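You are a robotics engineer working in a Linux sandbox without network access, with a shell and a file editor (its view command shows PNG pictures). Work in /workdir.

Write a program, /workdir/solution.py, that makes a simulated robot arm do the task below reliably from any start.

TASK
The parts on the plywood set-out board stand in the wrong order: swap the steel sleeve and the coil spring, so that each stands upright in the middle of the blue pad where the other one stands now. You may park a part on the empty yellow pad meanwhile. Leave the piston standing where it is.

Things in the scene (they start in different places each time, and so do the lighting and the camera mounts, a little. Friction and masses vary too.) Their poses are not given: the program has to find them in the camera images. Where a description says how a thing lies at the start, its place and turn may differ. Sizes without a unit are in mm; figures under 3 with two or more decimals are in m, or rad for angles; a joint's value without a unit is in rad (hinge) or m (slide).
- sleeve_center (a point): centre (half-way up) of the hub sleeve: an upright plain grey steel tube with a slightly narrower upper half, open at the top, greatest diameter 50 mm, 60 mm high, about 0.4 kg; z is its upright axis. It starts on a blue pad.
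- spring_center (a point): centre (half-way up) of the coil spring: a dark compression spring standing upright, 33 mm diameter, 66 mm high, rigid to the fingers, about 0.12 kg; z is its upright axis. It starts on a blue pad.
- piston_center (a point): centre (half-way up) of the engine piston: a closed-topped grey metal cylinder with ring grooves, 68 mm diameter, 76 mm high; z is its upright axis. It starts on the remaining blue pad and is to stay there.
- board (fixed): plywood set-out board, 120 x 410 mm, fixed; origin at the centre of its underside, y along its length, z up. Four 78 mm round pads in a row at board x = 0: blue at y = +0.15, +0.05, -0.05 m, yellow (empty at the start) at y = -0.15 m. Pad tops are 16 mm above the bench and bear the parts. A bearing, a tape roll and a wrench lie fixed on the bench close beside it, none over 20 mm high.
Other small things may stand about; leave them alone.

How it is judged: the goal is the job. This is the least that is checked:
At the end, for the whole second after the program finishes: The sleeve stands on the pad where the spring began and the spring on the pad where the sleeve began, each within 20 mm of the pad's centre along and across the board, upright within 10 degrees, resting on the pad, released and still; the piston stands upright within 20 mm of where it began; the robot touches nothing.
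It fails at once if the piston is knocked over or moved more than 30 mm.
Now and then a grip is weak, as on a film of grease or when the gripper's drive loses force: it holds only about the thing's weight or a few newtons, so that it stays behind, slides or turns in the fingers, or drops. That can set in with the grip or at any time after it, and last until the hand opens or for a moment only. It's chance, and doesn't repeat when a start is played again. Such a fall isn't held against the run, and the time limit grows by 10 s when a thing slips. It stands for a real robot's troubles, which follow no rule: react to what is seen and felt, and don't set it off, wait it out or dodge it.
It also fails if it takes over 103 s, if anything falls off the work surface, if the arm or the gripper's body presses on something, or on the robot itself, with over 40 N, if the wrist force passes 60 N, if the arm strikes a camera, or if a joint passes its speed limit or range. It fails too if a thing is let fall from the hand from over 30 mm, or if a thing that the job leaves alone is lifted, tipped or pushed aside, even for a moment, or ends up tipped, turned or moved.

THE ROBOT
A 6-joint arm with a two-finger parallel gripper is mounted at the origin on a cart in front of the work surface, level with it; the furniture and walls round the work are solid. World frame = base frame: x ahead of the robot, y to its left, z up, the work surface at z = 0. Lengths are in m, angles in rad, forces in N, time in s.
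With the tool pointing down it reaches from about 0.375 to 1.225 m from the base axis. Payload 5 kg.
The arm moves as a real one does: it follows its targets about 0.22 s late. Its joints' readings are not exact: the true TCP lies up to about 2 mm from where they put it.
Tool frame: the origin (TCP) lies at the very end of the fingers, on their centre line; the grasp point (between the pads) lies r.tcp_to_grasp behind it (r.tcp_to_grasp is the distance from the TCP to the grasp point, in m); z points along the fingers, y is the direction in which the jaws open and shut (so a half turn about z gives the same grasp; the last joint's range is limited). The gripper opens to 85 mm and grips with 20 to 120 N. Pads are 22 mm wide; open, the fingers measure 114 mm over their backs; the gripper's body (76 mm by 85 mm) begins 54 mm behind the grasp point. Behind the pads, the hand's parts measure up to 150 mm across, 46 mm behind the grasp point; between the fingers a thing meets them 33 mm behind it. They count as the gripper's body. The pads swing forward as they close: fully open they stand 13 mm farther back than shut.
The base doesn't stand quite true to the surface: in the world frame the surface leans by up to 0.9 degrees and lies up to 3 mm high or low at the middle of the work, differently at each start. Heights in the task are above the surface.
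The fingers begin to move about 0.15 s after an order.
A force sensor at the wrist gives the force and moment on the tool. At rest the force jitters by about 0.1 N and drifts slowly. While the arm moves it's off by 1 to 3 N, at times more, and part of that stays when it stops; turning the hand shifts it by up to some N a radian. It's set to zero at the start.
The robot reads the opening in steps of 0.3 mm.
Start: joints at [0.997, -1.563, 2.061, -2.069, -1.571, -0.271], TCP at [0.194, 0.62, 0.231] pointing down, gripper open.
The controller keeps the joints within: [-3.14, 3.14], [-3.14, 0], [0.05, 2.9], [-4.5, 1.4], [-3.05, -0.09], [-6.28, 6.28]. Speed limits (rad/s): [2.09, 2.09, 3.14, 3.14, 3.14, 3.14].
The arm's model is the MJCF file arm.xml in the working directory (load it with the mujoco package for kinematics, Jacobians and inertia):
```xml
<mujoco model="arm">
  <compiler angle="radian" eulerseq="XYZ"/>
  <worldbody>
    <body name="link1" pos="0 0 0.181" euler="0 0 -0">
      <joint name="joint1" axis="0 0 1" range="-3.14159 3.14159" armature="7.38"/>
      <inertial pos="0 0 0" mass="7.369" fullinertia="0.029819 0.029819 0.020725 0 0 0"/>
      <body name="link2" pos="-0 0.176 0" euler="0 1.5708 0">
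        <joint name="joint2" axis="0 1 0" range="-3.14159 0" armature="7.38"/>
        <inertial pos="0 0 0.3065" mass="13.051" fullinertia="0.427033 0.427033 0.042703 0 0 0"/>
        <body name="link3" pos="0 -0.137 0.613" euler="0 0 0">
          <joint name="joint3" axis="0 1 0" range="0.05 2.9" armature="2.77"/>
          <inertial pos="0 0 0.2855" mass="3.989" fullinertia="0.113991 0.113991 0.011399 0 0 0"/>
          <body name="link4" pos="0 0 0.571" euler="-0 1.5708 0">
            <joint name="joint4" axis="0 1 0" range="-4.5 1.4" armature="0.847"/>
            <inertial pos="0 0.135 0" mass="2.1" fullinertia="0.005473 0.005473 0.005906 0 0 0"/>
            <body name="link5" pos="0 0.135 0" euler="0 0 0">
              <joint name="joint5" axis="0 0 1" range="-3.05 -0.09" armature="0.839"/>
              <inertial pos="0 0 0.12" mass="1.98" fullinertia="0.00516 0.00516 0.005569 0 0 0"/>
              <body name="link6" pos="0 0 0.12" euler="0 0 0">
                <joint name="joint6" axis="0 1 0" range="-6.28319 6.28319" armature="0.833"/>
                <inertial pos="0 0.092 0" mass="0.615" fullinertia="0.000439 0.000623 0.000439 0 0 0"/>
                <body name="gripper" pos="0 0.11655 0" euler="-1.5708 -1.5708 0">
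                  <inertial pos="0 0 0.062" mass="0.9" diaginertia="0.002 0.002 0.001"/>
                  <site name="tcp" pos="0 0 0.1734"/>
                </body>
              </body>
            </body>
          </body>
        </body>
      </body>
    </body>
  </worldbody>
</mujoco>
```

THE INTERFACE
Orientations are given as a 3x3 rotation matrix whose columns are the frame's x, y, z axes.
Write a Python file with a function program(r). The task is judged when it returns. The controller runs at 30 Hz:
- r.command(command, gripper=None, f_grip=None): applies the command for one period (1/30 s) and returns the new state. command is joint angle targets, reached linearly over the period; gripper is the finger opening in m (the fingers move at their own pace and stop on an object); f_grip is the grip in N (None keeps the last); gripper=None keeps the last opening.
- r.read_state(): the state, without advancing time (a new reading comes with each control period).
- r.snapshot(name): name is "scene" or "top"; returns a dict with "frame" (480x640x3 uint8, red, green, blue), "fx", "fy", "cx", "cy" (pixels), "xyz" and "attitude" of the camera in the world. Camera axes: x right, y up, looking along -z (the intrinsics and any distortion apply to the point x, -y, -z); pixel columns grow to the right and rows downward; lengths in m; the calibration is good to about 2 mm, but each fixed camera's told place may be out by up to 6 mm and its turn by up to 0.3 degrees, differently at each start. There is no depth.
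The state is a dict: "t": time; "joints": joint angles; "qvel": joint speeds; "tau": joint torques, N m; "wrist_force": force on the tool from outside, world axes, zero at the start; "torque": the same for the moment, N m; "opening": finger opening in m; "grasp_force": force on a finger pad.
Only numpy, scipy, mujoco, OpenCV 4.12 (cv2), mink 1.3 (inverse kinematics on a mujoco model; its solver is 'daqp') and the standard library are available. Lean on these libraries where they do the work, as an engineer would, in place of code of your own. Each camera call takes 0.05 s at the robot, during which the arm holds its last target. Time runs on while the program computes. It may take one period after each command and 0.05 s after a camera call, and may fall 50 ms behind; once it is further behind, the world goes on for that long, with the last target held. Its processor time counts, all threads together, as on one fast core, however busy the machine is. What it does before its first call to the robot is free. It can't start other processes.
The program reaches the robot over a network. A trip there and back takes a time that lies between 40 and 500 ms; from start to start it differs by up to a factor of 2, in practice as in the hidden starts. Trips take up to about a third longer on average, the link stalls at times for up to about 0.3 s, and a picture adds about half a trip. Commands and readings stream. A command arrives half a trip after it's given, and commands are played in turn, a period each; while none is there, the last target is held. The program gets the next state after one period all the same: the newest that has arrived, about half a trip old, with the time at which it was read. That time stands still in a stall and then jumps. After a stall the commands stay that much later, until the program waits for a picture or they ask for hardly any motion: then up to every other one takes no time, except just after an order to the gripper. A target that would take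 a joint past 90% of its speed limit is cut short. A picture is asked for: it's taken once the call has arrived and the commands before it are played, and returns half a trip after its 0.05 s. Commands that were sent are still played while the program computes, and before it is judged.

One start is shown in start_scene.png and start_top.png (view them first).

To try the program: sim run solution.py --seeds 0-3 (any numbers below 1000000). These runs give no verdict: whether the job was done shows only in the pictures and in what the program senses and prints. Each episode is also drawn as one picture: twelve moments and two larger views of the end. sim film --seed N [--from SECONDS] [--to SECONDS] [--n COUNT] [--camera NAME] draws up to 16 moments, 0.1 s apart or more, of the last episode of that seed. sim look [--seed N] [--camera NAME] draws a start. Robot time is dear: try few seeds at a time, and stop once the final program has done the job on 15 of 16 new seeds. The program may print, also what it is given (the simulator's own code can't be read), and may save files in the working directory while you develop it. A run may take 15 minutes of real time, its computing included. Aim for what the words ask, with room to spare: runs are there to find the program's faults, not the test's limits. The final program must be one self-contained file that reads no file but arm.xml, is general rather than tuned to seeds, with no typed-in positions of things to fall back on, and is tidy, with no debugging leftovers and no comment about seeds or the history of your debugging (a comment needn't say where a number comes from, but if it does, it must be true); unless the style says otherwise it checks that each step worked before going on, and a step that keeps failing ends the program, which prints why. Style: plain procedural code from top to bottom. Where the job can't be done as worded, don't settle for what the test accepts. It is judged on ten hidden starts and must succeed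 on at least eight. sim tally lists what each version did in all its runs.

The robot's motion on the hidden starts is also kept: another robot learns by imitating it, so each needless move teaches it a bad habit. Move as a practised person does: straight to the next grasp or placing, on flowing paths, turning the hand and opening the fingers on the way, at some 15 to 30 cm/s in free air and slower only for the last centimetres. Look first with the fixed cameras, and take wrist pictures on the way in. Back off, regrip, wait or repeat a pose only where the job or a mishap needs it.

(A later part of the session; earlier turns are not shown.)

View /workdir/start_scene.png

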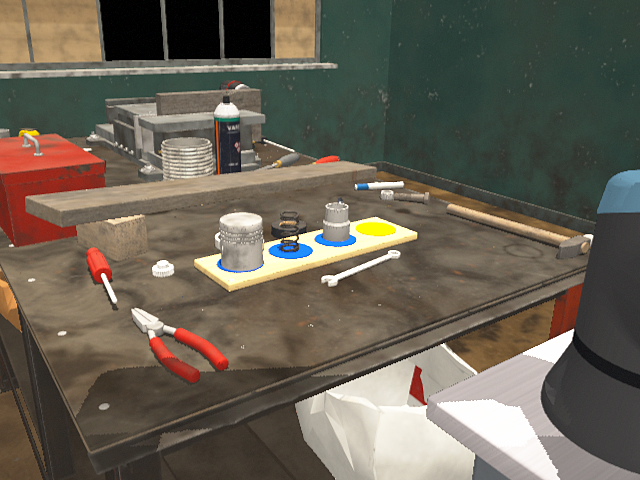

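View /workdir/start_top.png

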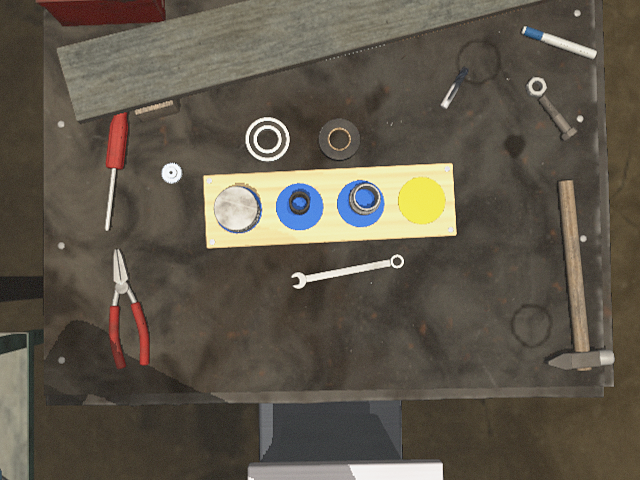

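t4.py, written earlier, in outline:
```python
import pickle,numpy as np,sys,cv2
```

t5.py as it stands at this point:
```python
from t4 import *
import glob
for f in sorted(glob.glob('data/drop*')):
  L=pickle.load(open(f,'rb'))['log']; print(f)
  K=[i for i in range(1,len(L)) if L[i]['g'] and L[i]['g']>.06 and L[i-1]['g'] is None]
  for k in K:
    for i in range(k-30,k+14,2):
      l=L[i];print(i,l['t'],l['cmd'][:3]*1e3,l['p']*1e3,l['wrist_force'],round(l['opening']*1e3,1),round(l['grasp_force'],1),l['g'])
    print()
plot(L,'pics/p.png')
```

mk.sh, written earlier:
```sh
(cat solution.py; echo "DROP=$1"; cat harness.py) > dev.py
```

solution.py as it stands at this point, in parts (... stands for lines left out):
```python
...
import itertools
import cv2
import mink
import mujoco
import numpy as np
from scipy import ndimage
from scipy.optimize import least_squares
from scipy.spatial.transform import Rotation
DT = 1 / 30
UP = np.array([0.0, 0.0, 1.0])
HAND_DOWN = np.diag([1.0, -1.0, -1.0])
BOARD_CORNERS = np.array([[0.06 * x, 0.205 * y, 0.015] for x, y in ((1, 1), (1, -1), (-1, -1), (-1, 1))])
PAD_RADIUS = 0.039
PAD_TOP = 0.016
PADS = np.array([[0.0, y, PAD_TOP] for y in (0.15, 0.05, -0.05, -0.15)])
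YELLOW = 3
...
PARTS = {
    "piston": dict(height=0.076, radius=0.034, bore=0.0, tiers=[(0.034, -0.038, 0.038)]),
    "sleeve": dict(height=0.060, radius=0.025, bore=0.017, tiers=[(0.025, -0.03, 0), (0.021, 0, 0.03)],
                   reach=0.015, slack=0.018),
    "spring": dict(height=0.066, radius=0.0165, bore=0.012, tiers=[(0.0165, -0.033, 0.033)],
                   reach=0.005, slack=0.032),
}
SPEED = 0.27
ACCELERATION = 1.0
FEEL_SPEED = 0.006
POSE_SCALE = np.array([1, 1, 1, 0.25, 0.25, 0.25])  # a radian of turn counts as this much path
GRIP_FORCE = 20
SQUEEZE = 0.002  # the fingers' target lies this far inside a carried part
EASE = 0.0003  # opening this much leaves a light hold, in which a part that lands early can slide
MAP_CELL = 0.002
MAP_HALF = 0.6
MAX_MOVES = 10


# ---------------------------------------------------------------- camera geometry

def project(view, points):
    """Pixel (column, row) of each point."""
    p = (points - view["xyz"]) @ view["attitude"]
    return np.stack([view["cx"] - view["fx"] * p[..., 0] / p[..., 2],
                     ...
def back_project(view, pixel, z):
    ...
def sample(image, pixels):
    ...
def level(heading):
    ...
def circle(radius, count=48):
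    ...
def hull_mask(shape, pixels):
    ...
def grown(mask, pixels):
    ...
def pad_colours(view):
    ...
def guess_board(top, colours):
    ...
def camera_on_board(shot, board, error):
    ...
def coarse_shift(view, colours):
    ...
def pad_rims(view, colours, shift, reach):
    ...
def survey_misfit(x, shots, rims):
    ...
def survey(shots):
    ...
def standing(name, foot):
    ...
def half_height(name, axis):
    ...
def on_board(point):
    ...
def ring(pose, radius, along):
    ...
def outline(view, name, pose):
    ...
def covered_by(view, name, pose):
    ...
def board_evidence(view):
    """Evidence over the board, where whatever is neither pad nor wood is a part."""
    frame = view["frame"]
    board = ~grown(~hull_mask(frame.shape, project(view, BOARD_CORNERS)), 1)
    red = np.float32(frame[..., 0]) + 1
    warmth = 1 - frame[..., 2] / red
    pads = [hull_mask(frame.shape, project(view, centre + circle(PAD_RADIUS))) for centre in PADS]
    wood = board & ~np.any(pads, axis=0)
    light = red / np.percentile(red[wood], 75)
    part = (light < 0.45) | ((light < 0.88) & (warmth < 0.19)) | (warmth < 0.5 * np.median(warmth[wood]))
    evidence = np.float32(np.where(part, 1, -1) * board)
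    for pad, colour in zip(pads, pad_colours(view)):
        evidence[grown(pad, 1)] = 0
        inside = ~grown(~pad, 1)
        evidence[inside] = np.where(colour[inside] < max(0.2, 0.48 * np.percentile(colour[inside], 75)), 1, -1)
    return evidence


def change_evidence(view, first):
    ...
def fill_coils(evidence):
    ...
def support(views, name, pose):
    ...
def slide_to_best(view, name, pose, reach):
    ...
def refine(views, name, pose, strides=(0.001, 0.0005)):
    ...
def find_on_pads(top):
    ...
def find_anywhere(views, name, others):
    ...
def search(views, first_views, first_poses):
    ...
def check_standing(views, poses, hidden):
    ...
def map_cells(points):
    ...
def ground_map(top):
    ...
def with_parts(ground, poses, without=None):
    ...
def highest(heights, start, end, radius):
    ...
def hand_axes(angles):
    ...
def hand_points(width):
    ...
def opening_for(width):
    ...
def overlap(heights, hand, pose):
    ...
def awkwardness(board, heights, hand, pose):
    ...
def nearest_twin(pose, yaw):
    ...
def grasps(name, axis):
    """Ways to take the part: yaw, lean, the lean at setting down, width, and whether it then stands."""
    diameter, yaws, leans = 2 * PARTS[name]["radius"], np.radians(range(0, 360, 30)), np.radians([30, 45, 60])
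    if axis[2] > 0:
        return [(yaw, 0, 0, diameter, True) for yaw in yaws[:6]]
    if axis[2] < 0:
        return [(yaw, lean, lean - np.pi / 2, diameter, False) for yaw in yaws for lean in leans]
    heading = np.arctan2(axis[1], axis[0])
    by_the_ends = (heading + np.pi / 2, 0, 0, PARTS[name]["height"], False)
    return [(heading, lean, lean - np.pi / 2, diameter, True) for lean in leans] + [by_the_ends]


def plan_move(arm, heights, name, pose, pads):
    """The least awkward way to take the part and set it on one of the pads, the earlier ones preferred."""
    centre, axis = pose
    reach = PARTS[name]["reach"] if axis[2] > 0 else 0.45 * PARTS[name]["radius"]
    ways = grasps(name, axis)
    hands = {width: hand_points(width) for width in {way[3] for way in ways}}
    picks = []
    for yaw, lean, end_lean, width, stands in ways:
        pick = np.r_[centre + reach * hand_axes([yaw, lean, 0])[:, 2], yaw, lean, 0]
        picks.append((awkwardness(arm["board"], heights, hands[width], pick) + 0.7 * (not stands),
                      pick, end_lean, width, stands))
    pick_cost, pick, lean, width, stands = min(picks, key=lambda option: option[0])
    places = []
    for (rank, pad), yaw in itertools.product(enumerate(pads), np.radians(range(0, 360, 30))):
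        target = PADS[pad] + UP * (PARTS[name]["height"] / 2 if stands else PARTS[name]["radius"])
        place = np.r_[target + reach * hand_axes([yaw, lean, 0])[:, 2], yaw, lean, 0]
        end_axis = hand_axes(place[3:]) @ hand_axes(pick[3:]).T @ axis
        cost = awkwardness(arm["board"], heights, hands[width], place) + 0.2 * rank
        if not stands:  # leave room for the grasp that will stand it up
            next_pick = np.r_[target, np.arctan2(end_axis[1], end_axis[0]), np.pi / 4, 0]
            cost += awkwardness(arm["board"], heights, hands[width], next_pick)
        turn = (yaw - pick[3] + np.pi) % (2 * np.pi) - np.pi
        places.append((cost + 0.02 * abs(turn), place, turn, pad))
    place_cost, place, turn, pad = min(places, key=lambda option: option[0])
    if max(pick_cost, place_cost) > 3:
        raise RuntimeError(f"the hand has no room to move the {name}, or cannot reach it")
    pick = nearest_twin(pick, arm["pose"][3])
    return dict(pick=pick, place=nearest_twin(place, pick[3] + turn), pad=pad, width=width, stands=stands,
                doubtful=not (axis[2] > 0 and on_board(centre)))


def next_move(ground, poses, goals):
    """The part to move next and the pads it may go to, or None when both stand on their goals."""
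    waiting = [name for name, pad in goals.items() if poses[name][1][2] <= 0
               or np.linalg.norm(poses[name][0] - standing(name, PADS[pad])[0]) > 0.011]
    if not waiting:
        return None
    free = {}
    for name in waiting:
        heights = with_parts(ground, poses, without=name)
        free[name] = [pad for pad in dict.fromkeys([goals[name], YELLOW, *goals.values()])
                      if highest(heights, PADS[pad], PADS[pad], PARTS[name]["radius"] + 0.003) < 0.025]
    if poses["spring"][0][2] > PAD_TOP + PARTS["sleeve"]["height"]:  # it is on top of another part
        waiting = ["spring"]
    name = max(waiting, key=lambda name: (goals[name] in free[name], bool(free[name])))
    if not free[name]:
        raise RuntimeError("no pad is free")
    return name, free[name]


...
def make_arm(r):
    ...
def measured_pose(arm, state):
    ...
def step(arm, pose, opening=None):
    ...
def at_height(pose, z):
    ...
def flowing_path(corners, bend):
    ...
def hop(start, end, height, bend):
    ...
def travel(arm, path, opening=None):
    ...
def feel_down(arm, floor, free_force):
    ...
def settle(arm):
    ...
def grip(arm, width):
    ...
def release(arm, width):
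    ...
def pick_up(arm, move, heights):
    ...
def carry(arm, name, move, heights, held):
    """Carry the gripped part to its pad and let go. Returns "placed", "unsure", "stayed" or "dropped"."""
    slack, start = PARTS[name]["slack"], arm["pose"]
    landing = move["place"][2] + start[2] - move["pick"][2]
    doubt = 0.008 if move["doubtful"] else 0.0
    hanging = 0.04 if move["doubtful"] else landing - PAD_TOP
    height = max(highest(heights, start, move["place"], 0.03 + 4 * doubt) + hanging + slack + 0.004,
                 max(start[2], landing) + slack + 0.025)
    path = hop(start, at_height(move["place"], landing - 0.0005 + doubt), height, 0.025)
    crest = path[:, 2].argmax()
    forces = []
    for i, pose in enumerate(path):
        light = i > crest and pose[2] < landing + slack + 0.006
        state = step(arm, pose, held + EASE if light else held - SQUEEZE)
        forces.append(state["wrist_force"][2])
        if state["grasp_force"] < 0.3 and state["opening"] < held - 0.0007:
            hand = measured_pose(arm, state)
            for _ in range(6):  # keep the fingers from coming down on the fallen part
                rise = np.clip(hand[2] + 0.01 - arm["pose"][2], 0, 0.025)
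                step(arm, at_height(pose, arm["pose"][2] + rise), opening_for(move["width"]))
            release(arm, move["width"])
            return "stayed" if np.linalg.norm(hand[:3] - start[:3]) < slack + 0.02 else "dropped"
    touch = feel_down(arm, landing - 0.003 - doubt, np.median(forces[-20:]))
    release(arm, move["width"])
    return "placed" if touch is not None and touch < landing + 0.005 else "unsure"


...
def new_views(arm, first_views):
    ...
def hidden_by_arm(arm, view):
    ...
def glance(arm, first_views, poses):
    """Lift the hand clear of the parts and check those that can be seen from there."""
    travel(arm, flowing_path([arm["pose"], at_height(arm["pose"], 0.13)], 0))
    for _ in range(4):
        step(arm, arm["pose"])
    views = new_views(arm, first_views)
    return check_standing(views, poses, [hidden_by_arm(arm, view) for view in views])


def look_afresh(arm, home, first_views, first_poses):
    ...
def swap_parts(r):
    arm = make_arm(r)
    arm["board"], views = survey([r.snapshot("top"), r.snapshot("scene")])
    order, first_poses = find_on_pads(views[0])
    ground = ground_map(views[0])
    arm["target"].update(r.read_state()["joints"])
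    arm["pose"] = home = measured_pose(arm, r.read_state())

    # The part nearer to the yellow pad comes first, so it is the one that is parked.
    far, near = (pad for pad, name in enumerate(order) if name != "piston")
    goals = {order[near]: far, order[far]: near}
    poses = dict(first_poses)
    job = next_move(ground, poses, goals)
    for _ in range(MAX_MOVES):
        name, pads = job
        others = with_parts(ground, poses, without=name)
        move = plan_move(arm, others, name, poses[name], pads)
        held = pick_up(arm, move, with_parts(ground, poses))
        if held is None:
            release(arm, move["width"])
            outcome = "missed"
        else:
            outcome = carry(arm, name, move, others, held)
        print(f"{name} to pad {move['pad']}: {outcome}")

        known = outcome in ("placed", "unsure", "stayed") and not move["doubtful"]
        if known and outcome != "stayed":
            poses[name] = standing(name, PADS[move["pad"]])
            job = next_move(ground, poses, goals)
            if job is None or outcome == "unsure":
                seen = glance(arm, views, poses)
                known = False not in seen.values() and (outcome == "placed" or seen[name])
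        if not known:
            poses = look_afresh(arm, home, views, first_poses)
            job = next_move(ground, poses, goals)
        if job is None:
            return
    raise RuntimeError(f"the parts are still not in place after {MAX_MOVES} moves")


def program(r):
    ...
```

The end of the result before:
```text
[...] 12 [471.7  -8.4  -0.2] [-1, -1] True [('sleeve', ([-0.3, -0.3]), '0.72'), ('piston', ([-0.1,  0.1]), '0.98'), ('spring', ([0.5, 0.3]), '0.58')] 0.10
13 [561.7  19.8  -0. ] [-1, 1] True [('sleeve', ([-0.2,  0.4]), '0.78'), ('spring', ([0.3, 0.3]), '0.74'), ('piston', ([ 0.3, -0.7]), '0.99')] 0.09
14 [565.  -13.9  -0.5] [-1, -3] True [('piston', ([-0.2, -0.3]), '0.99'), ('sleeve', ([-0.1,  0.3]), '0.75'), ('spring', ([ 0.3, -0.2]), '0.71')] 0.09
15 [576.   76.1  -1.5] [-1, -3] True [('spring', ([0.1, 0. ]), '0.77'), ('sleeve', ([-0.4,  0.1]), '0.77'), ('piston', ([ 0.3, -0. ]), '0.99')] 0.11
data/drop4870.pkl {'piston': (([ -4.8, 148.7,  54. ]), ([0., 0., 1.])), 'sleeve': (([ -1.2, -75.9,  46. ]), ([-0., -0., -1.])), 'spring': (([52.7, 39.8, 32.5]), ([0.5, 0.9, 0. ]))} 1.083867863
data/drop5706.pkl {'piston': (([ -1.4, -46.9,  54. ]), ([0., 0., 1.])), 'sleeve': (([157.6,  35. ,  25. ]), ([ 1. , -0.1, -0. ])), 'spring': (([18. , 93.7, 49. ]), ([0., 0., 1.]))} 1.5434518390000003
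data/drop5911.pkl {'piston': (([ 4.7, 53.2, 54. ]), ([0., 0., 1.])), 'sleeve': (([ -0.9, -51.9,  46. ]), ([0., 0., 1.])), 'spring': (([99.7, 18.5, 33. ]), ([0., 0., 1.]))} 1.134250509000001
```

```bash
cd /workdir; python - <<'E'
s=open('solution.py').read()
def rep(a,b):
    global s
    assert s.count(a)==1,a
    s=s.replace(a,b)
rep('''    part = (light < 0.45) | ((light < 0.88) & (warmth < 0.19)) | (warmth < 0.5 * np.median(warmth[wood]))
''','''    lit_warmth = np.median(warmth[wood & (light > 0.95)])
    part = (light < 0.45) | ((light < 0.88) & (warmth < 0.19)) | (warmth < 0.5 * lit_warmth)
''')
rep('''    return [(heading, lean, lean - np.pi / 2, diameter, True) for lean in leans] + [by_the_ends]
''','''    tops = [heading, heading + np.pi] if name == "spring" else [heading]
    return [(top, lean, lean - np.pi / 2, diameter, True) for top in tops for lean in leans] + [by_the_ends]
''')
rep("[0]) > 0.011]","[0]) > 0.013]")
rep("landing - 0.003 - doubt","landing - 0.0045 - doubt")
rep("MAX_MOVES = 10\n","MAX_MOVES = 10\nMAX_FAILURES = 4  # in a row\n")
rep('''    for _ in range(MAX_MOVES):
''','''    failures = 0
    for _ in range(MAX_MOVES):
''')
rep('''{outcome}")

''','''{outcome}")
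        failures = 0 if outcome == "placed" else failures + 1
        if failures == MAX_FAILURES:
            travel(arm, flowing_path([arm["pose"], at_height(arm["pose"], CLEAR_HEIGHT)], 0))
            raise RuntimeError(f"{failures} moves in a row went wrong, the last with the {name} ({outcome})")

''')
rep('at_height(arm["pose"], 0.13)','at_height(arm["pose"], CLEAR_HEIGHT)')
rep("MAP_CELL = 0.002\n","CLEAR_HEIGHT = 0.13  # of the TCP, above all the standing parts\nMAP_CELL = 0.002\n")
rep('''    """The least awkward way to take the part and set it on one of the pads, the earlier ones preferred."""
''','''    """The least awkward way to take the part and set it on one of the pads, the earlier ones preferred.

    The move is "doubtful" if the part does not stand upright on the board: its heights must then be felt for.
    """
''')
open('solution.py','w').write(s)
E
sh mk.sh "(3,16,32)"; sim run dev.py --seeds 8-12
```

```text
seed 8: ran (69.47 s, 2.79 s of it while the program computed)
  peaks (forces smoothed over 0.04 s; joint_speed as a share of its limit): {'wrist_N': 24.71, 'joint_speed': 0.41}
  printed:
    ('piston', 'sleeve', 'spring')
       t 6.9 held 32.6 light 11.8 Fmax 17 touch -0.3 spring to pad 3: placed
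       t 11.3 held 48.5 light 11.3 Fmax 7 touch -0.3 sleeve to pad 2: placed
       t 15.3 held 32.6 light 0.0 Fmax 2 touch 104.3 spring to pad 1: dropped
       search {'piston': ([5, 149, 54], [0, 0, 10]), 'sleeve': ([4, -52, 46], [0, 0, 10]), 'spring': ([50, 110, 32], [2, 10, 0])}
       plan [-12, 0] [-90, 0] 0.066 False
       t 33.3 held 66.0 light 4.4 Fmax 7 touch 0.9 spring to pad 3: placed
       search {'piston': ([5, 149, 54], [0, 0, 10]), 'sleeve': ([4, -52, 46], [0, 0, 10]), 'spring': ([2, -149, 32], [10, 0, 0])}
       plan [0, 30] [90, -60] 0.033 True
       t 53.5 held 32.3 light 14.2 Fmax 19 touch 2.2 spring to pad 3: placed
       search {'piston': ([5, 149, 54], [0, 0, 10]), 'sleeve': ([4, -52, 46], [0, 0, 10]), 'spring': ([2, -151, 49], [0, 0, 10])}
       t 66.5 held 32.6 light 12.5 Fmax 25 touch 1.4 spring to pad 1: placed
       glance {'sleeve': True, 'spring': True}
    Done: the sleeve and the spring have changed places.
    data/h5679_693.pkl
seed 9: ran (22.02 s)
  peaks (forces smoothed over 0.04 s; joint_speed as a share of its limit): {'wrist_N': 20.22, 'joint_speed': 0.25}
  printed:
    ('sleeve', 'spring', 'piston')
       t 6.9 held 32.6 light 11.5 Fmax 12 touch -0.2 spring to pad 3: placed
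       t 10.5 held 48.2 light 0.0 Fmax 1 touch 40.1 sleeve to pad 1: stayed
       t 13.9 held 48.2 light 8.2 Fmax 15 touch 2.3 sleeve to pad 1: placed
       t 19.3 held 32.6 light 12.1 Fmax 20 touch 0.7 spring to pad 0: placed
       glance {'sleeve': True, 'spring': True}
    Done: the sleeve and the spring have changed places.
    data/h5685_29.pkl
seed 10: ran (29.52 s, 0.85 s of it while the program computed)
  peaks (forces smoothed over 0.04 s; joint_speed as a share of its limit): {'wrist_N': 16.93, 'joint_speed': 0.3}
  printed:
    ('piston', 'sleeve', 'spring')
       t 6.8 held 32.6 light 11.9 Fmax 18 touch 0.3 spring to pad 3: placed
       t 11.0 held 48.5 light 11.5 Fmax 16 touch 0.4 sleeve to pad 2: placed
       t 14.5 held 32.6 light 0.0 Fmax 1 touch 103.6 spring to pad 1: dropped
       search {'piston': ([0, 145, 54], [0, 0, 10]), 'sleeve': ([1, -51, 46], [0, 0, 10]), 'spring': ([0, -102, 49], [0, 0, 10])}
       t 26.8 held 32.6 light 12.0 Fmax 15 touch 0.2 spring to pad 1: placed
       glance {'sleeve': True, 'spring': True}
    Done: the sleeve and the spring have changed places.
    data/h5772_439.pkl
seed 11: ran (23.1 s, 1.34 s of it while the program computed)
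  peaks (forces smoothed over 0.04 s; joint_speed as a share of its limit): {'wrist_N': 20.9, 'joint_speed': 0.31}
  printed:
    ('spring', 'piston', 'sleeve')
       t 6.6 held 48.5 light 11.2 Fmax 12 touch -0.1 sleeve to pad 3: placed
       t 12.5 held 32.6 light 12.1 Fmax 23 touch -0.7 spring to pad 2: placed
       t 16.1 held 48.5 light 0.0 Fmax 2 touch 107.3 sleeve to pad 0: dropped
       search {'piston': ([6, 56, 54], [0, 0, 10]), 'sleeve': ([-181, -153, 25], [5, -8, 0]), 'spring': ([12, -2, 49], [0, 0, 10])}
    Stopped: the hand has no room to move the sleeve, or cannot reach it.
    data/h4964_92.pkl
seed 12: ran (44.13 s, 1.65 s of it while the program computed)
  peaks (forces smoothed over 0.04 s; joint_speed as a share of its limit): {'wrist_N': 18.08, 'joint_speed': 0.58}
  printed:
    ('sleeve', 'piston', 'spring')
       t 6.9 held 32.6 light 11.8 Fmax 19 touch 0.2 spring to pad 3: placed
       t 12.6 held 48.2 light 12.2 Fmax 15 touch -0.2 sleeve to pad 2: placed
       t 16.2 held 32.6 light 0.0 Fmax 3 touch 120.7 spring to pad 0: dropped
       search {'piston': ([5, 54, 54], [0, 0, 10]), 'sleeve': ([-1, -47, 46], [0, 0, 10]), 'spring': ([6, -224, 16], [0, 10, 0])}
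       plan [90, 30] [-90, -60] 0.033 True
       t 36.2 held 32.6 light 10.7 Fmax 18 touch 6.1 spring to pad 0: unsure
       search {'piston': ([5, 54, 54], [0, 0, 10]), 'sleeve': ([-1, -47, 46], [0, 0, 10]), 'spring': ([1, 153, 49], [0, 0, 10])}
    Done: the sleeve and the spring have changed places.
    data/h4717_70.pkl
seed 8 drawn, picture: /workdir/pics/film_43_8.png
seed 9 drawn, picture: /workdir/pics/film_43_9.png
seed 10 drawn, picture: /workdir/pics/film_43_10.png
seed 11 drawn, picture: /workdir/pics/film_43_11.png
seed 12 drawn, picture: /workdir/pics/film_43_12.png
5 run
```

```bash
cd /workdir; cat > t5.py <<'E'
from t4 import *
for n in ('h5685_29','h5435_725'):
  L=pickle.load(open(f'data/{n}.pkl','rb'))['log']
  k=next(i for i,l in enumerate(L) if l['t']>9 and l['grasp_force']<.3 and L[i-1]['grasp_force']>=.3)
  for l in L[k-20:k+2]: print(l['t'],l['p']*1e3,l['wrist_force'],round(l['opening']*1e3,1),round(l['grasp_force'],1))
  print()
E
python t5.py
```

View /workdir/pics/film_43_12.png

```text
8.875 [  6.7  137.39  65.93] [ 0.97  2.18 -1.53] 84.1 0.0
8.9083 [  6.68 138.46  61.23] [ 1.29  1.88 -0.93] 84.1 0.0
8.9417 [  6.6  139.28  56.91] [-0.26  2.   -1.69] 84.1 0.0
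8.975 [  6.49 139.91  53.  ] [ 0.29  1.81 -1.82] 84.1 0.0
9.0083 [  6.41 140.38  49.53] [-0.32  1.63 -1.53] 84.1 0.0
9.0417 [  6.35 140.74  46.45] [-0.6   0.68 -1.7 ] 84.1 0.0
9.075 [  6.3  141.01  43.75] [-0.9   1.63 -0.97] 84.1 0.0
9.1083 [  6.27 141.22  41.43] [-0.84  0.81 -0.68] 84.1 0.0
9.1417 [  6.26 141.37  39.4 ] [-0.48  1.68 -0.29] 84.1 0.0
9.175 [  6.21 141.48  37.63] [ 0.    2.   -0.06] 84.1 0.0
9.2083 [  6.19 141.57  36.17] [-0.03  1.5  -0.03] 84.1 0.0
9.2417 [  6.16 141.64  34.98] [ 0.12  1.29 -0.44] 84.1 0.0
9.275 [  6.16 141.69  34.05] [-0.12  1.26 -0.52] 84.1 0.0
9.3083 [  6.15 141.73  33.32] [-0.24  1.47 -1.03] 84.1 0.0
9.3417 [  6.16 141.75  32.76] [-0.17  1.8  -0.93] 82.6 0.0
9.375 [  6.16 141.77  32.33] [-0.15  1.89 -0.94] 78.4 0.0
9.4083 [  6.16 141.79  32.  ] [-0.02  1.68 -0.69] 74.0 0.0
9.4417 [  6.17 141.8   31.76] [-0.23  1.23 -0.77] 69.3 0.0
9.475 [  6.17 141.81  31.56] [ 0.03  1.39 -0.46] 64.8 0.0
9.5083 [  6.18 141.82  31.43] [-7.17 -0.58  6.41] 59.8 3.6
9.5417 [  6.12 141.83  31.3 ] [-0.16  1.13 -0.03] 55.1 0.2
9.575 [  6.11 141.84  31.21] [-0.87  1.04  0.38] 50.0 0.4

9.2167 [ 2.35 45.38 31.35] [-3.08  0.65  7.11] 48.5 20.5
9.2583 [ 2.37 45.38 31.34] [-3.79  0.66  8.12] 48.5 20.6
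9.2833 [ 2.37 45.38 31.34] [-4.1   0.6   8.56] 48.5 20.7
9.325 [ 2.38 45.38 31.33] [-3.54  0.49  8.53] 48.5 20.7
9.35 [ 2.4  45.38 31.33] [-3.53  0.57  8.47] 48.5 20.7
9.3917 [ 2.4  45.38 31.33] [-3.78  0.48  8.86] 48.5 20.7
9.4083 [ 2.41 45.38 31.33] [-3.67  0.58  9.03] 48.5 20.7
9.45 [ 2.4  45.38 31.35] [-3.44  0.57  7.86] 48.5 20.6
9.4917 [ 2.36 45.39 31.43] [-1.18  0.2   2.52] 48.5 20.2
9.5167 [ 2.28 45.41 31.56] [-0.55 -0.27 -2.47] 48.5 21.0
9.55 [ 2.04 45.45 31.9 ] [-1.38  0.36 -4.56] 48.5 21.3
9.5833 [ 1.81 45.48 32.67] [-1.    0.42 -5.12] 48.5 21.3
9.6167 [ 1.68 45.49 34.07] [-1.23  0.17 -4.6 ] 48.5 21.4
9.6417 [ 1.63 45.42 35.58] [-1.19  0.5  -5.32] 48.5 21.4
9.6917 [ 1.6  45.05 39.81] [-1.53  0.73 -5.3 ] 48.5 21.4
9.7167 [ 1.63 44.5  42.47] [-1.35  1.26 -5.51] 48.5 21.4
9.7583 [ 1.76 42.6  47.5 ] [-1.13  1.53 -1.67] 48.2 21.0
9.7917 [ 1.9  39.99 51.68] [-0.59  2.15 -0.89] 47.7 20.7
9.8083 [ 1.99 38.27 53.73] [-0.25  1.67  2.23] 47.1 1.6
9.8083 [ 1.99 38.27 53.73] [-0.25  1.67  2.23] 47.1 1.6
9.8917 [ 2.23 26.05 62.44] [-1.37  2.43  0.65] 46.5 0.0
9.9167 [ 2.24 21.4  64.39] [-1.91  2.38  1.63] 46.5 0.0
```

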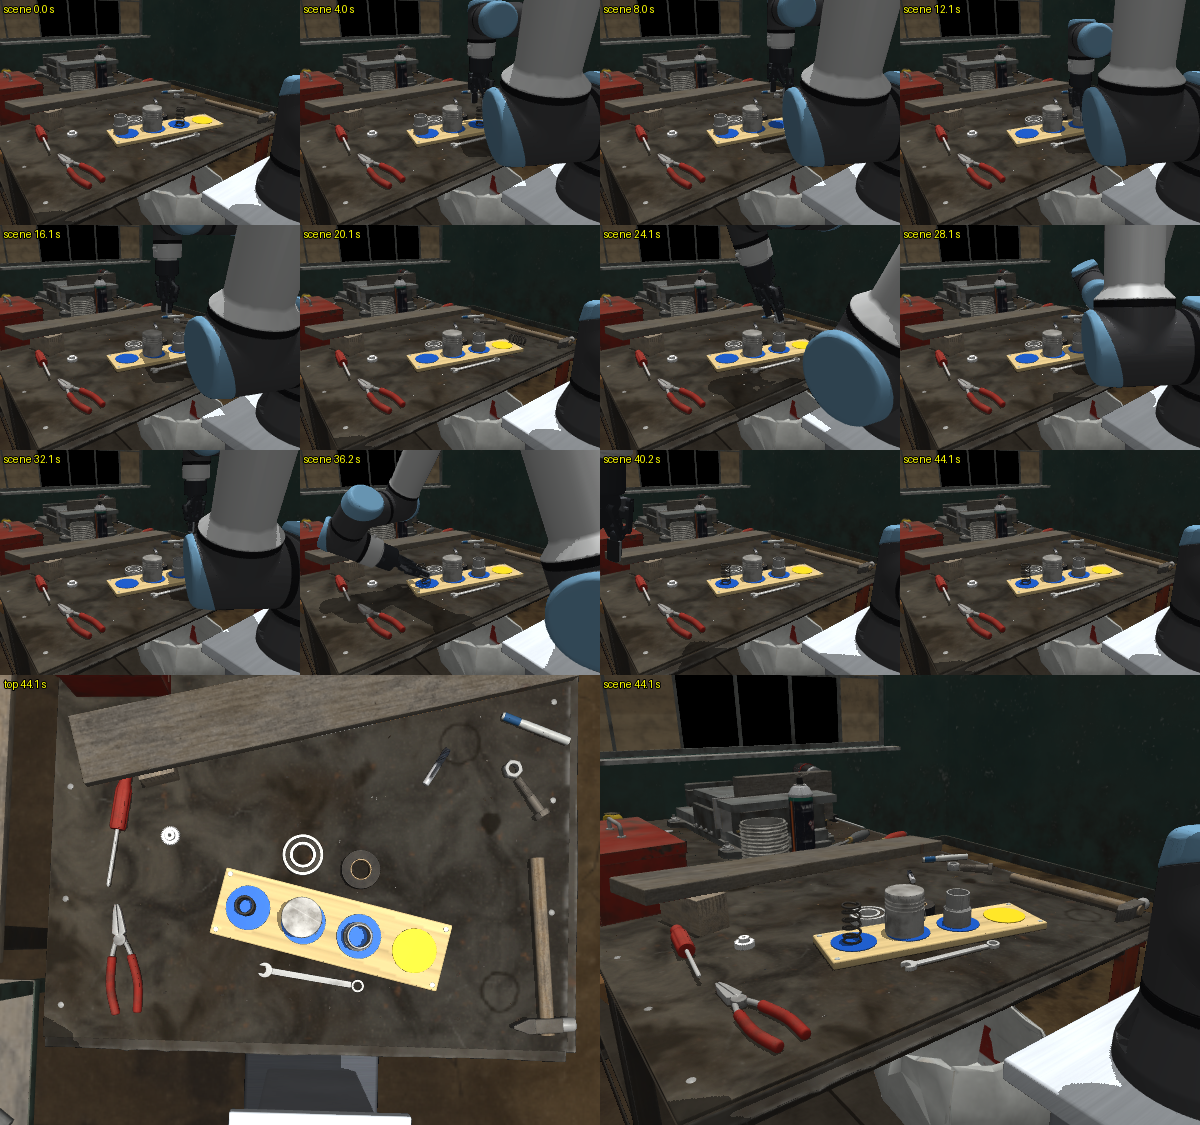

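```bash
cd /workdir; python - <<'E'
s=open('solution.py').read()
def rep(a,b):
    global s
    assert s.count(a)==1,a
    s=s.replace(a,b)
rep("max(start[2], landing) + slack + 0.025)","max(start[2], landing) + slack + 0.04)")
rep("    forces = []\n","    forces, last_held = [], start\n")
rep('''        if state["grasp_force"] < 0.3 and state["opening"] < held - 0.0007:
            hand = measured_pose(arm, state)
''','''        hand = measured_pose(arm, state)
        if state["grasp_force"] < 0.3 and state["opening"] < held - 0.0007:
''')
rep('''            return "stayed" if np.linalg.norm(hand[:3] - start[:3]) < slack + 0.02 else "dropped"
''','''            moved = last_held - start
            return "stayed" if np.hypot(moved[0], moved[1]) < 0.004 and moved[2] < slack + 0.015 else "dropped"
        last_held = hand
''')
open('solution.py','w').write(s)
E
sim run solution.py --seeds 100-107
```

```text
seed 100: ran (20.01 s, 0.05 s of it while the program computed)
  peaks (forces smoothed over 0.04 s; joint_speed as a share of its limit): {'wrist_N': 23.0, 'joint_speed': 0.28}
  printed:
    sleeve to pad 3: placed
    spring to pad 1: placed
    sleeve to pad 0: placed
    Done: the sleeve and the spring have changed places.
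seed 101: ran (19.73 s, 0.05 s of it while the program computed)
  peaks (forces smoothed over 0.04 s; joint_speed as a share of its limit): {'wrist_N': 27.06, 'joint_speed': 0.27}
  printed:
    sleeve to pad 3: placed
    spring to pad 2: placed
    sleeve to pad 1: placed
    Done: the sleeve and the spring have changed places.
seed 102: ran (18.88 s, 0.06 s of it while the program computed)
  peaks (forces smoothed over 0.04 s; joint_speed as a share of its limit): {'wrist_N': 21.14, 'joint_speed': 0.3}
  printed:
    spring to pad 3: placed
    sleeve to pad 2: placed
    spring to pad 1: placed
    Done: the sleeve and the spring have changed places.
seed 103: ran (20.92 s, 0.05 s of it while the program computed)
  peaks (forces smoothed over 0.04 s; joint_speed as a share of its limit): {'wrist_N': 24.25, 'joint_speed': 0.28}
  printed:
    spring to pad 3: placed
    sleeve to pad 1: placed
    spring to pad 0: placed
    Done: the sleeve and the spring have changed places.
seed 104: ran (19.29 s, 0.05 s of it while the program computed)
  peaks (forces smoothed over 0.04 s; joint_speed as a share of its limit): {'wrist_N': 27.47, 'joint_speed': 0.3}
  printed:
    spring to pad 3: placed
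    sleeve to pad 2: placed
    spring to pad 1: placed
    Done: the sleeve and the spring have changed places.
seed 105: ran (20.23 s)
  peaks (forces smoothed over 0.04 s; joint_speed as a share of its limit): {'wrist_N': 28.72, 'joint_speed': 0.29}
  printed:
    sleeve to pad 3: placed
    spring to pad 2: placed
    sleeve to pad 0: placed
    Done: the sleeve and the spring have changed places.
seed 106: ran (18.41 s, 0.05 s of it while the program computed)
  peaks (forces smoothed over 0.04 s; joint_speed as a share of its limit): {'wrist_N': 26.86, 'joint_speed': 0.28}
  printed:
    spring to pad 3: placed
    sleeve to pad 2: placed
    spring to pad 1: unsure
    Done: the sleeve and the spring have changed places.
seed 107: ran (20.85 s, 0.06 s of it while the program computed)
  peaks (forces smoothed over 0.04 s; joint_speed as a share of its limit): {'wrist_N': 25.41, 'joint_speed': 0.32}
  printed:
    spring to pad 3: placed
    sleeve to pad 1: placed
    spring to pad 0: placed
    Done: the sleeve and the spring have changed places.
seed 100 drawn, picture: /workdir/pics/film_51_100.png
seed 101 drawn, picture: /workdir/pics/film_51_101.png
seed 102 drawn, picture: /workdir/pics/film_51_102.png
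seed 103 drawn, picture: /workdir/pics/film_51_103.png
seed 104 drawn, picture: /workdir/pics/film_51_104.png
seed 105 drawn, picture: /workdir/pics/film_51_105.png
seed 106 drawn, picture: /workdir/pics/film_51_106.png
seed 107 drawn, picture: /workdir/pics/film_51_107.png
8 run
```

```bash
cd /workdir; sim run solution.py --seeds 108-115 | grep -v drawn
python - <<'E'
import glob,cv2,numpy as np
for k,S in enumerate((range(100,108),range(108,116))):
    T=[]
    for s in S:
        im=cv2.imread(sorted(glob.glob(f'pics/film_*_{s}.png'))[-1])
        a=cv2.resize(im[55:165,80:240],None,fx=2,fy=2); t=np.hstack([a,im[790:1010,150:500],im[815:1035,760:1090]])
        cv2.putText(t,str(s),(2,18),0,.6,(0,255,255)); T.append(t)
    cv2.imwrite(f'pics/end{k}.png',np.vstack([np.hstack(T[i:i+2]) for i in range(0,8,2)]))
E
```

View /workdir/pics/end0.png

View /workdir/pics/end1.png

```text
seed 108: ran (20.48 s, 0.05 s of it while the program computed)
  peaks (forces smoothed over 0.04 s; joint_speed as a share of its limit): {'wrist_N': 25.29, 'joint_speed': 0.29}
  printed:
    spring to pad 3: placed
    sleeve to pad 1: placed
    spring to pad 0: placed
    Done: the sleeve and the spring have changed places.
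seed 109: ran (21.18 s, 0.05 s of it while the program computed)
  peaks (forces smoothed over 0.04 s; joint_speed as a share of its limit): {'wrist_N': 16.89, 'joint_speed': 0.25}
  printed:
    spring to pad 3: placed
    sleeve to pad 1: placed
    spring to pad 0: placed
    Done: the sleeve and the spring have changed places.
seed 110: ran (18.42 s, 0.05 s of it while the program computed)
  peaks (forces smoothed over 0.04 s; joint_speed as a share of its limit): {'wrist_N': 19.16, 'joint_speed': 0.31}
  printed:
    spring to pad 3: placed
    sleeve to pad 2: placed
    spring to pad 1: placed
    Done: the sleeve and the spring have changed places.
seed 111: ran (18.71 s, 0.05 s of it while the program computed)
  peaks (forces smoothed over 0.04 s; joint_speed as a share of its limit): {'wrist_N': 14.62, 'joint_speed': 0.32}
  printed:
    sleeve to pad 3: placed
    spring to pad 2: placed
    sleeve to pad 1: unsure
    Done: the sleeve and the spring have changed places.
seed 112: ran (18.62 s, 0.06 s of it while the program computed)
  peaks (forces smoothed over 0.04 s; joint_speed as a share of its limit): {'wrist_N': 21.86, 'joint_speed': 0.26}
  printed:
    spring to pad 3: placed
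    sleeve to pad 2: placed
    spring to pad 1: placed
    Done: the sleeve and the spring have changed places.
seed 113: ran (21.02 s, 0.05 s of it while the program computed)
  peaks (forces smoothed over 0.04 s; joint_speed as a share of its limit): {'wrist_N': 20.23, 'joint_speed': 0.31}
  printed:
    sleeve to pad 3: placed
    spring to pad 2: placed
    sleeve to pad 0: placed
    Done: the sleeve and the spring have changed places.
seed 114: ran (20.12 s, 0.05 s of it while the program computed)
  peaks (forces smoothed over 0.04 s; joint_speed as a share of its limit): {'wrist_N': 18.67, 'joint_speed': 0.32}
  printed:
    sleeve to pad 3: placed
    spring to pad 1: placed
    sleeve to pad 0: placed
    Done: the sleeve and the spring have changed places.
seed 115: ran (18.66 s, 0.05 s of it while the program computed)
  peaks (forces smoothed over 0.04 s; joint_speed as a share of its limit): {'wrist_N': 23.17, 'joint_speed': 0.27}
  printed:
    sleeve to pad 3: placed
    spring to pad 2: placed
    sleeve to pad 1: placed
    Done: the sleeve and the spring have changed places.
8 run
```

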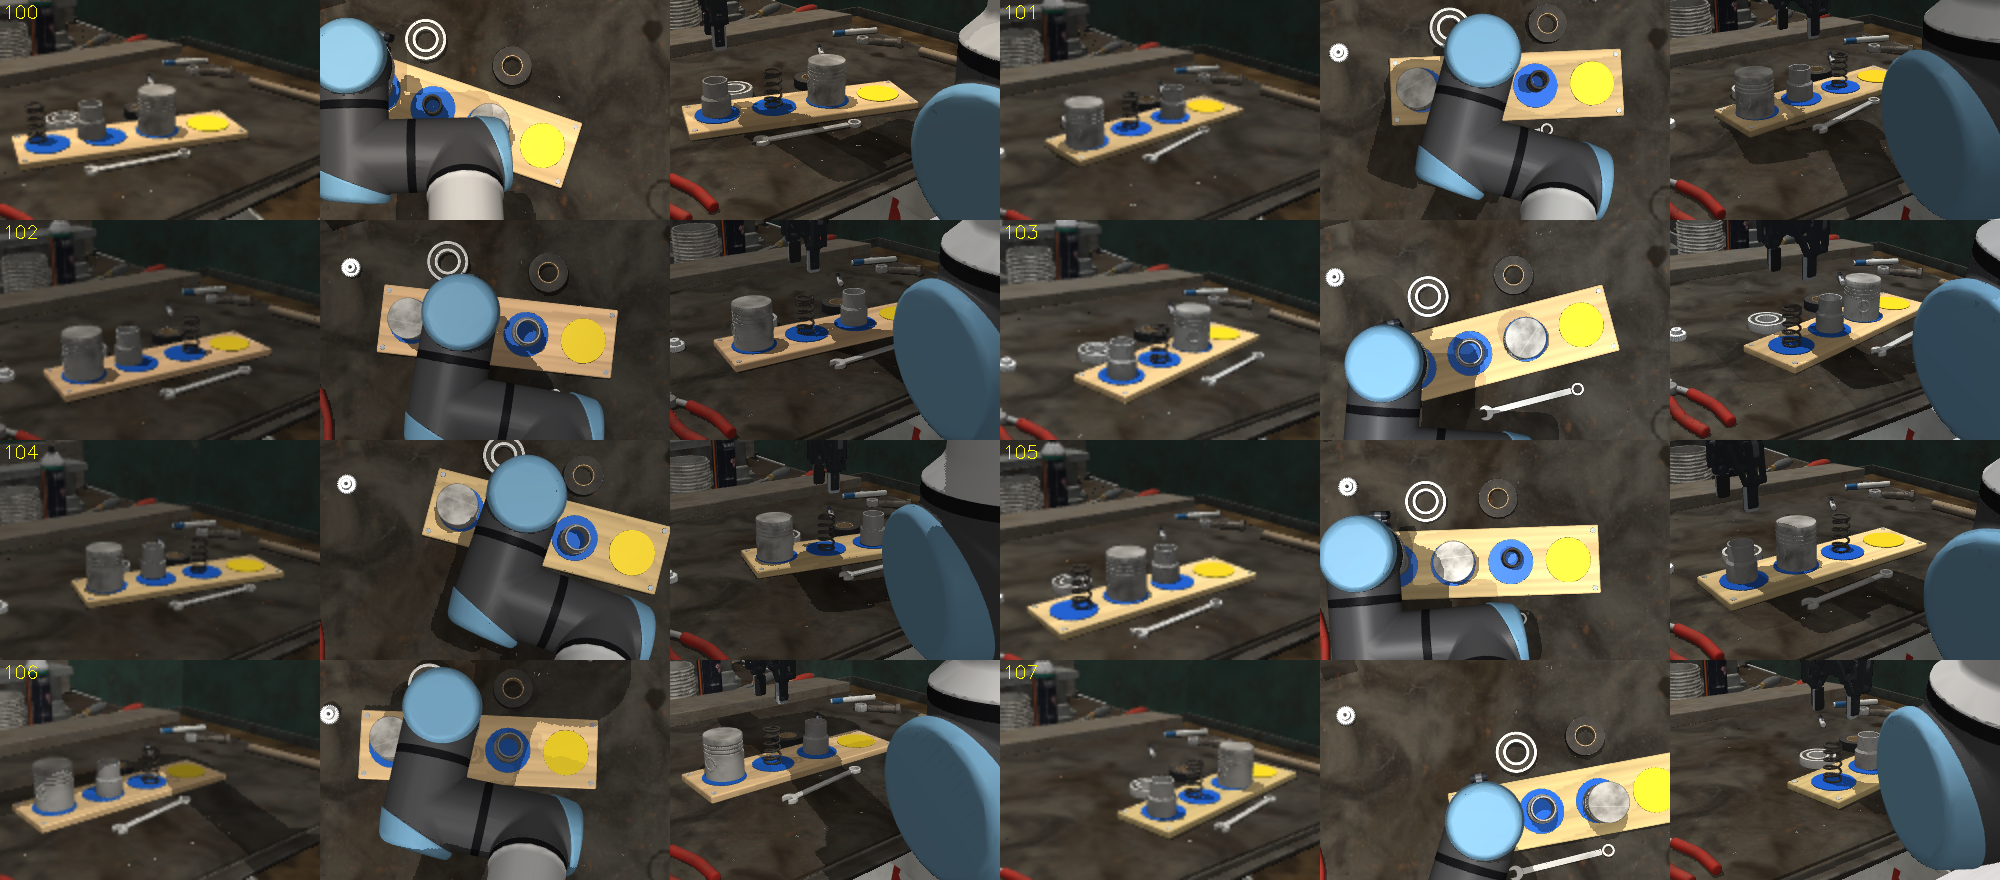

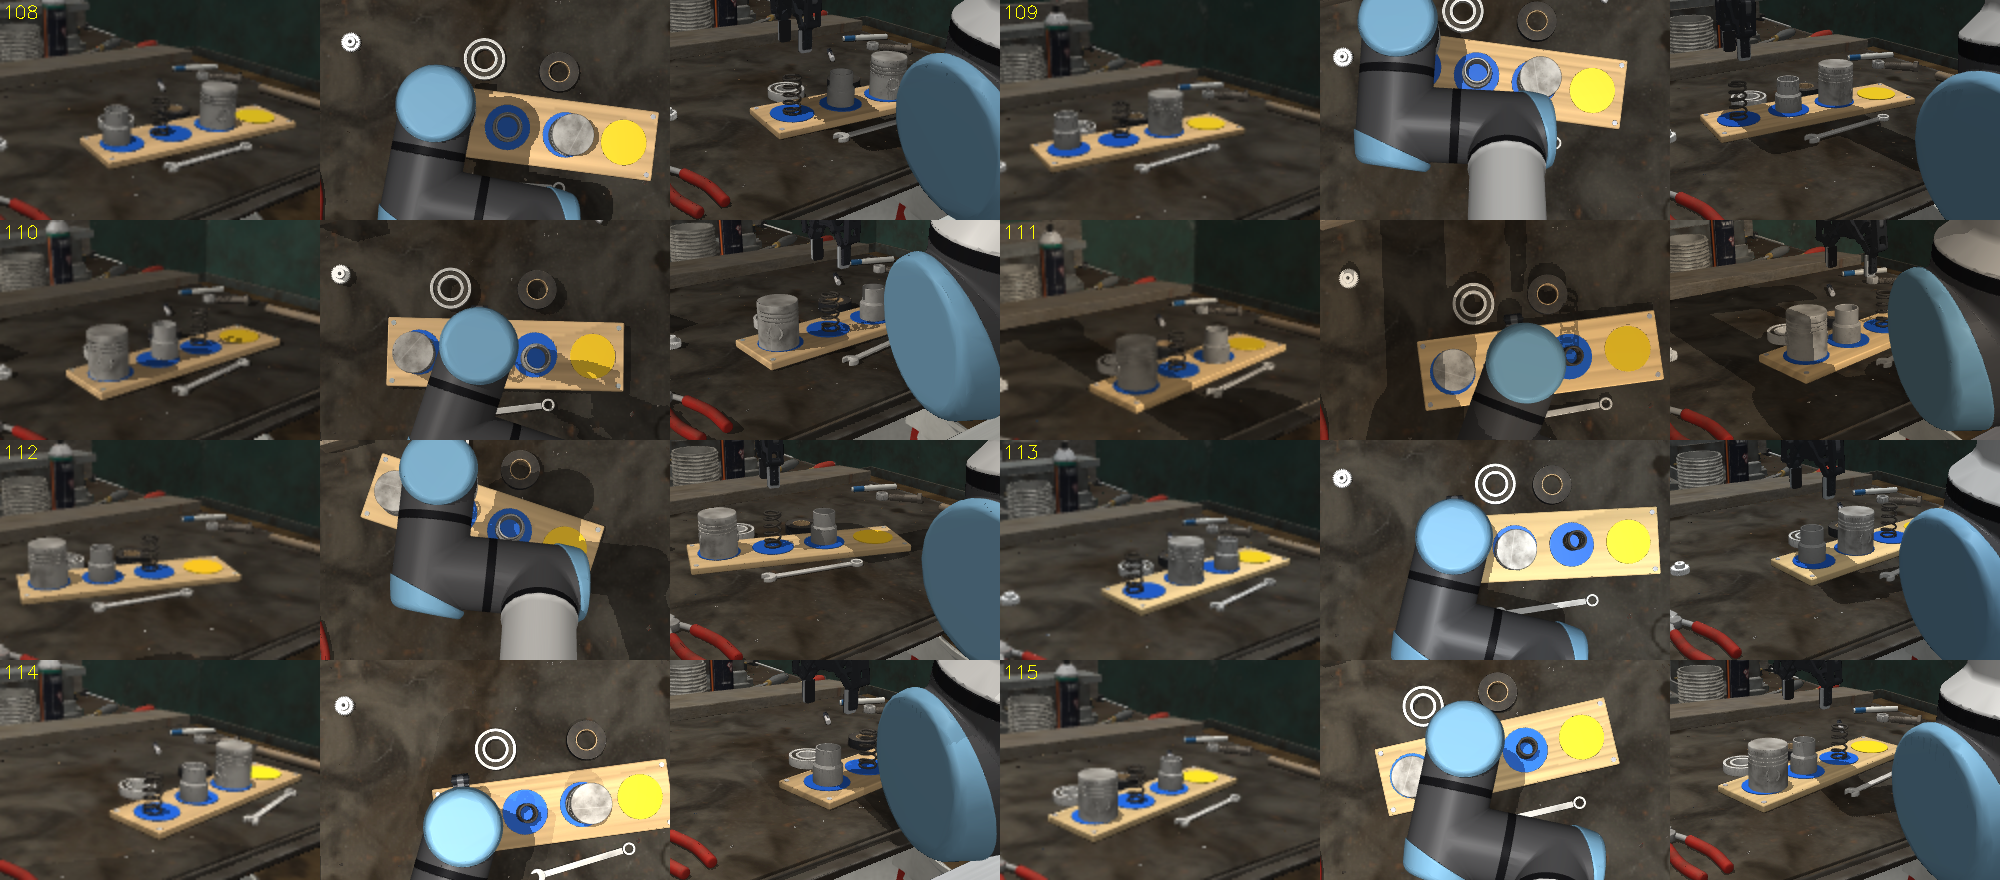

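```bash
cd /workdir; sim tally; grep -niE "seed|pickle|debug|open\(|print" solution.py; wc -l solution.py; mkdir -p dev; mv t?.py p?.py v.py vis.py rest.py mot.py mont.py grab.py harness.py mk.sh dev.py data dev/; rm -rf __pycache__; ls
```

```text
version 1, grab.py: 2 runs, on seeds 0-1; peak wrist force 0 N, highest fall 0 mm, largest shift of a thing to be left alone 0 mm
version 2, grab.py: 14 runs, on seeds 2-15; peak wrist force 0 N, highest fall 0 mm, largest shift of a thing to be left alone 0 mm
version 3, p1.py: 3 runs, on seeds 0-2; peak wrist force 62 N, highest fall 0 mm, largest shift of a thing to be left alone 0 mm
version 4, p2.py: 1 runs, on seeds 2; peak wrist force 5 N, highest fall 0 mm, largest shift of a thing to be left alone 0 mm
version 5, p3.py: 8 runs, on seeds 3-10; peak wrist force 2 N, highest fall 0 mm, largest shift of a thing to be left alone 0 mm
version 6, p3.py: 3 runs, on seeds 3-5; peak wrist force 54 N, highest fall 44 mm, largest shift of a thing to be left alone 3 mm
version 7, dev.py: 3 runs, on seeds 0-2; peak wrist force 23 N, highest fall 0 mm, largest shift of a thing to be left alone 0 mm
version 8, dev.py: 4 runs, on seeds 3-6; peak wrist force 28 N, highest fall 50 mm, largest shift of a thing to be left alone 4 mm
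version 9, dev.py: 5 runs, on seeds 8-12; peak wrist force 25 N, highest fall 67 mm, largest shift of a thing to be left alone 5 mm
version 10, solution.py as it stands: 16 runs, on seeds 100-115; peak wrist force 29 N, highest fall 17 mm, largest shift of a thing to be left alone 0 mm
738:        print(f"{name} to pad {move['pad']}: {outcome}")
762:        print("Done: the sleeve and the spring have changed places.")
764:        print(f"Stopped: {reason}.")
764 solution.py
arm.xml
dev
pics
solution.py
start_scene.png
start_top.png
```

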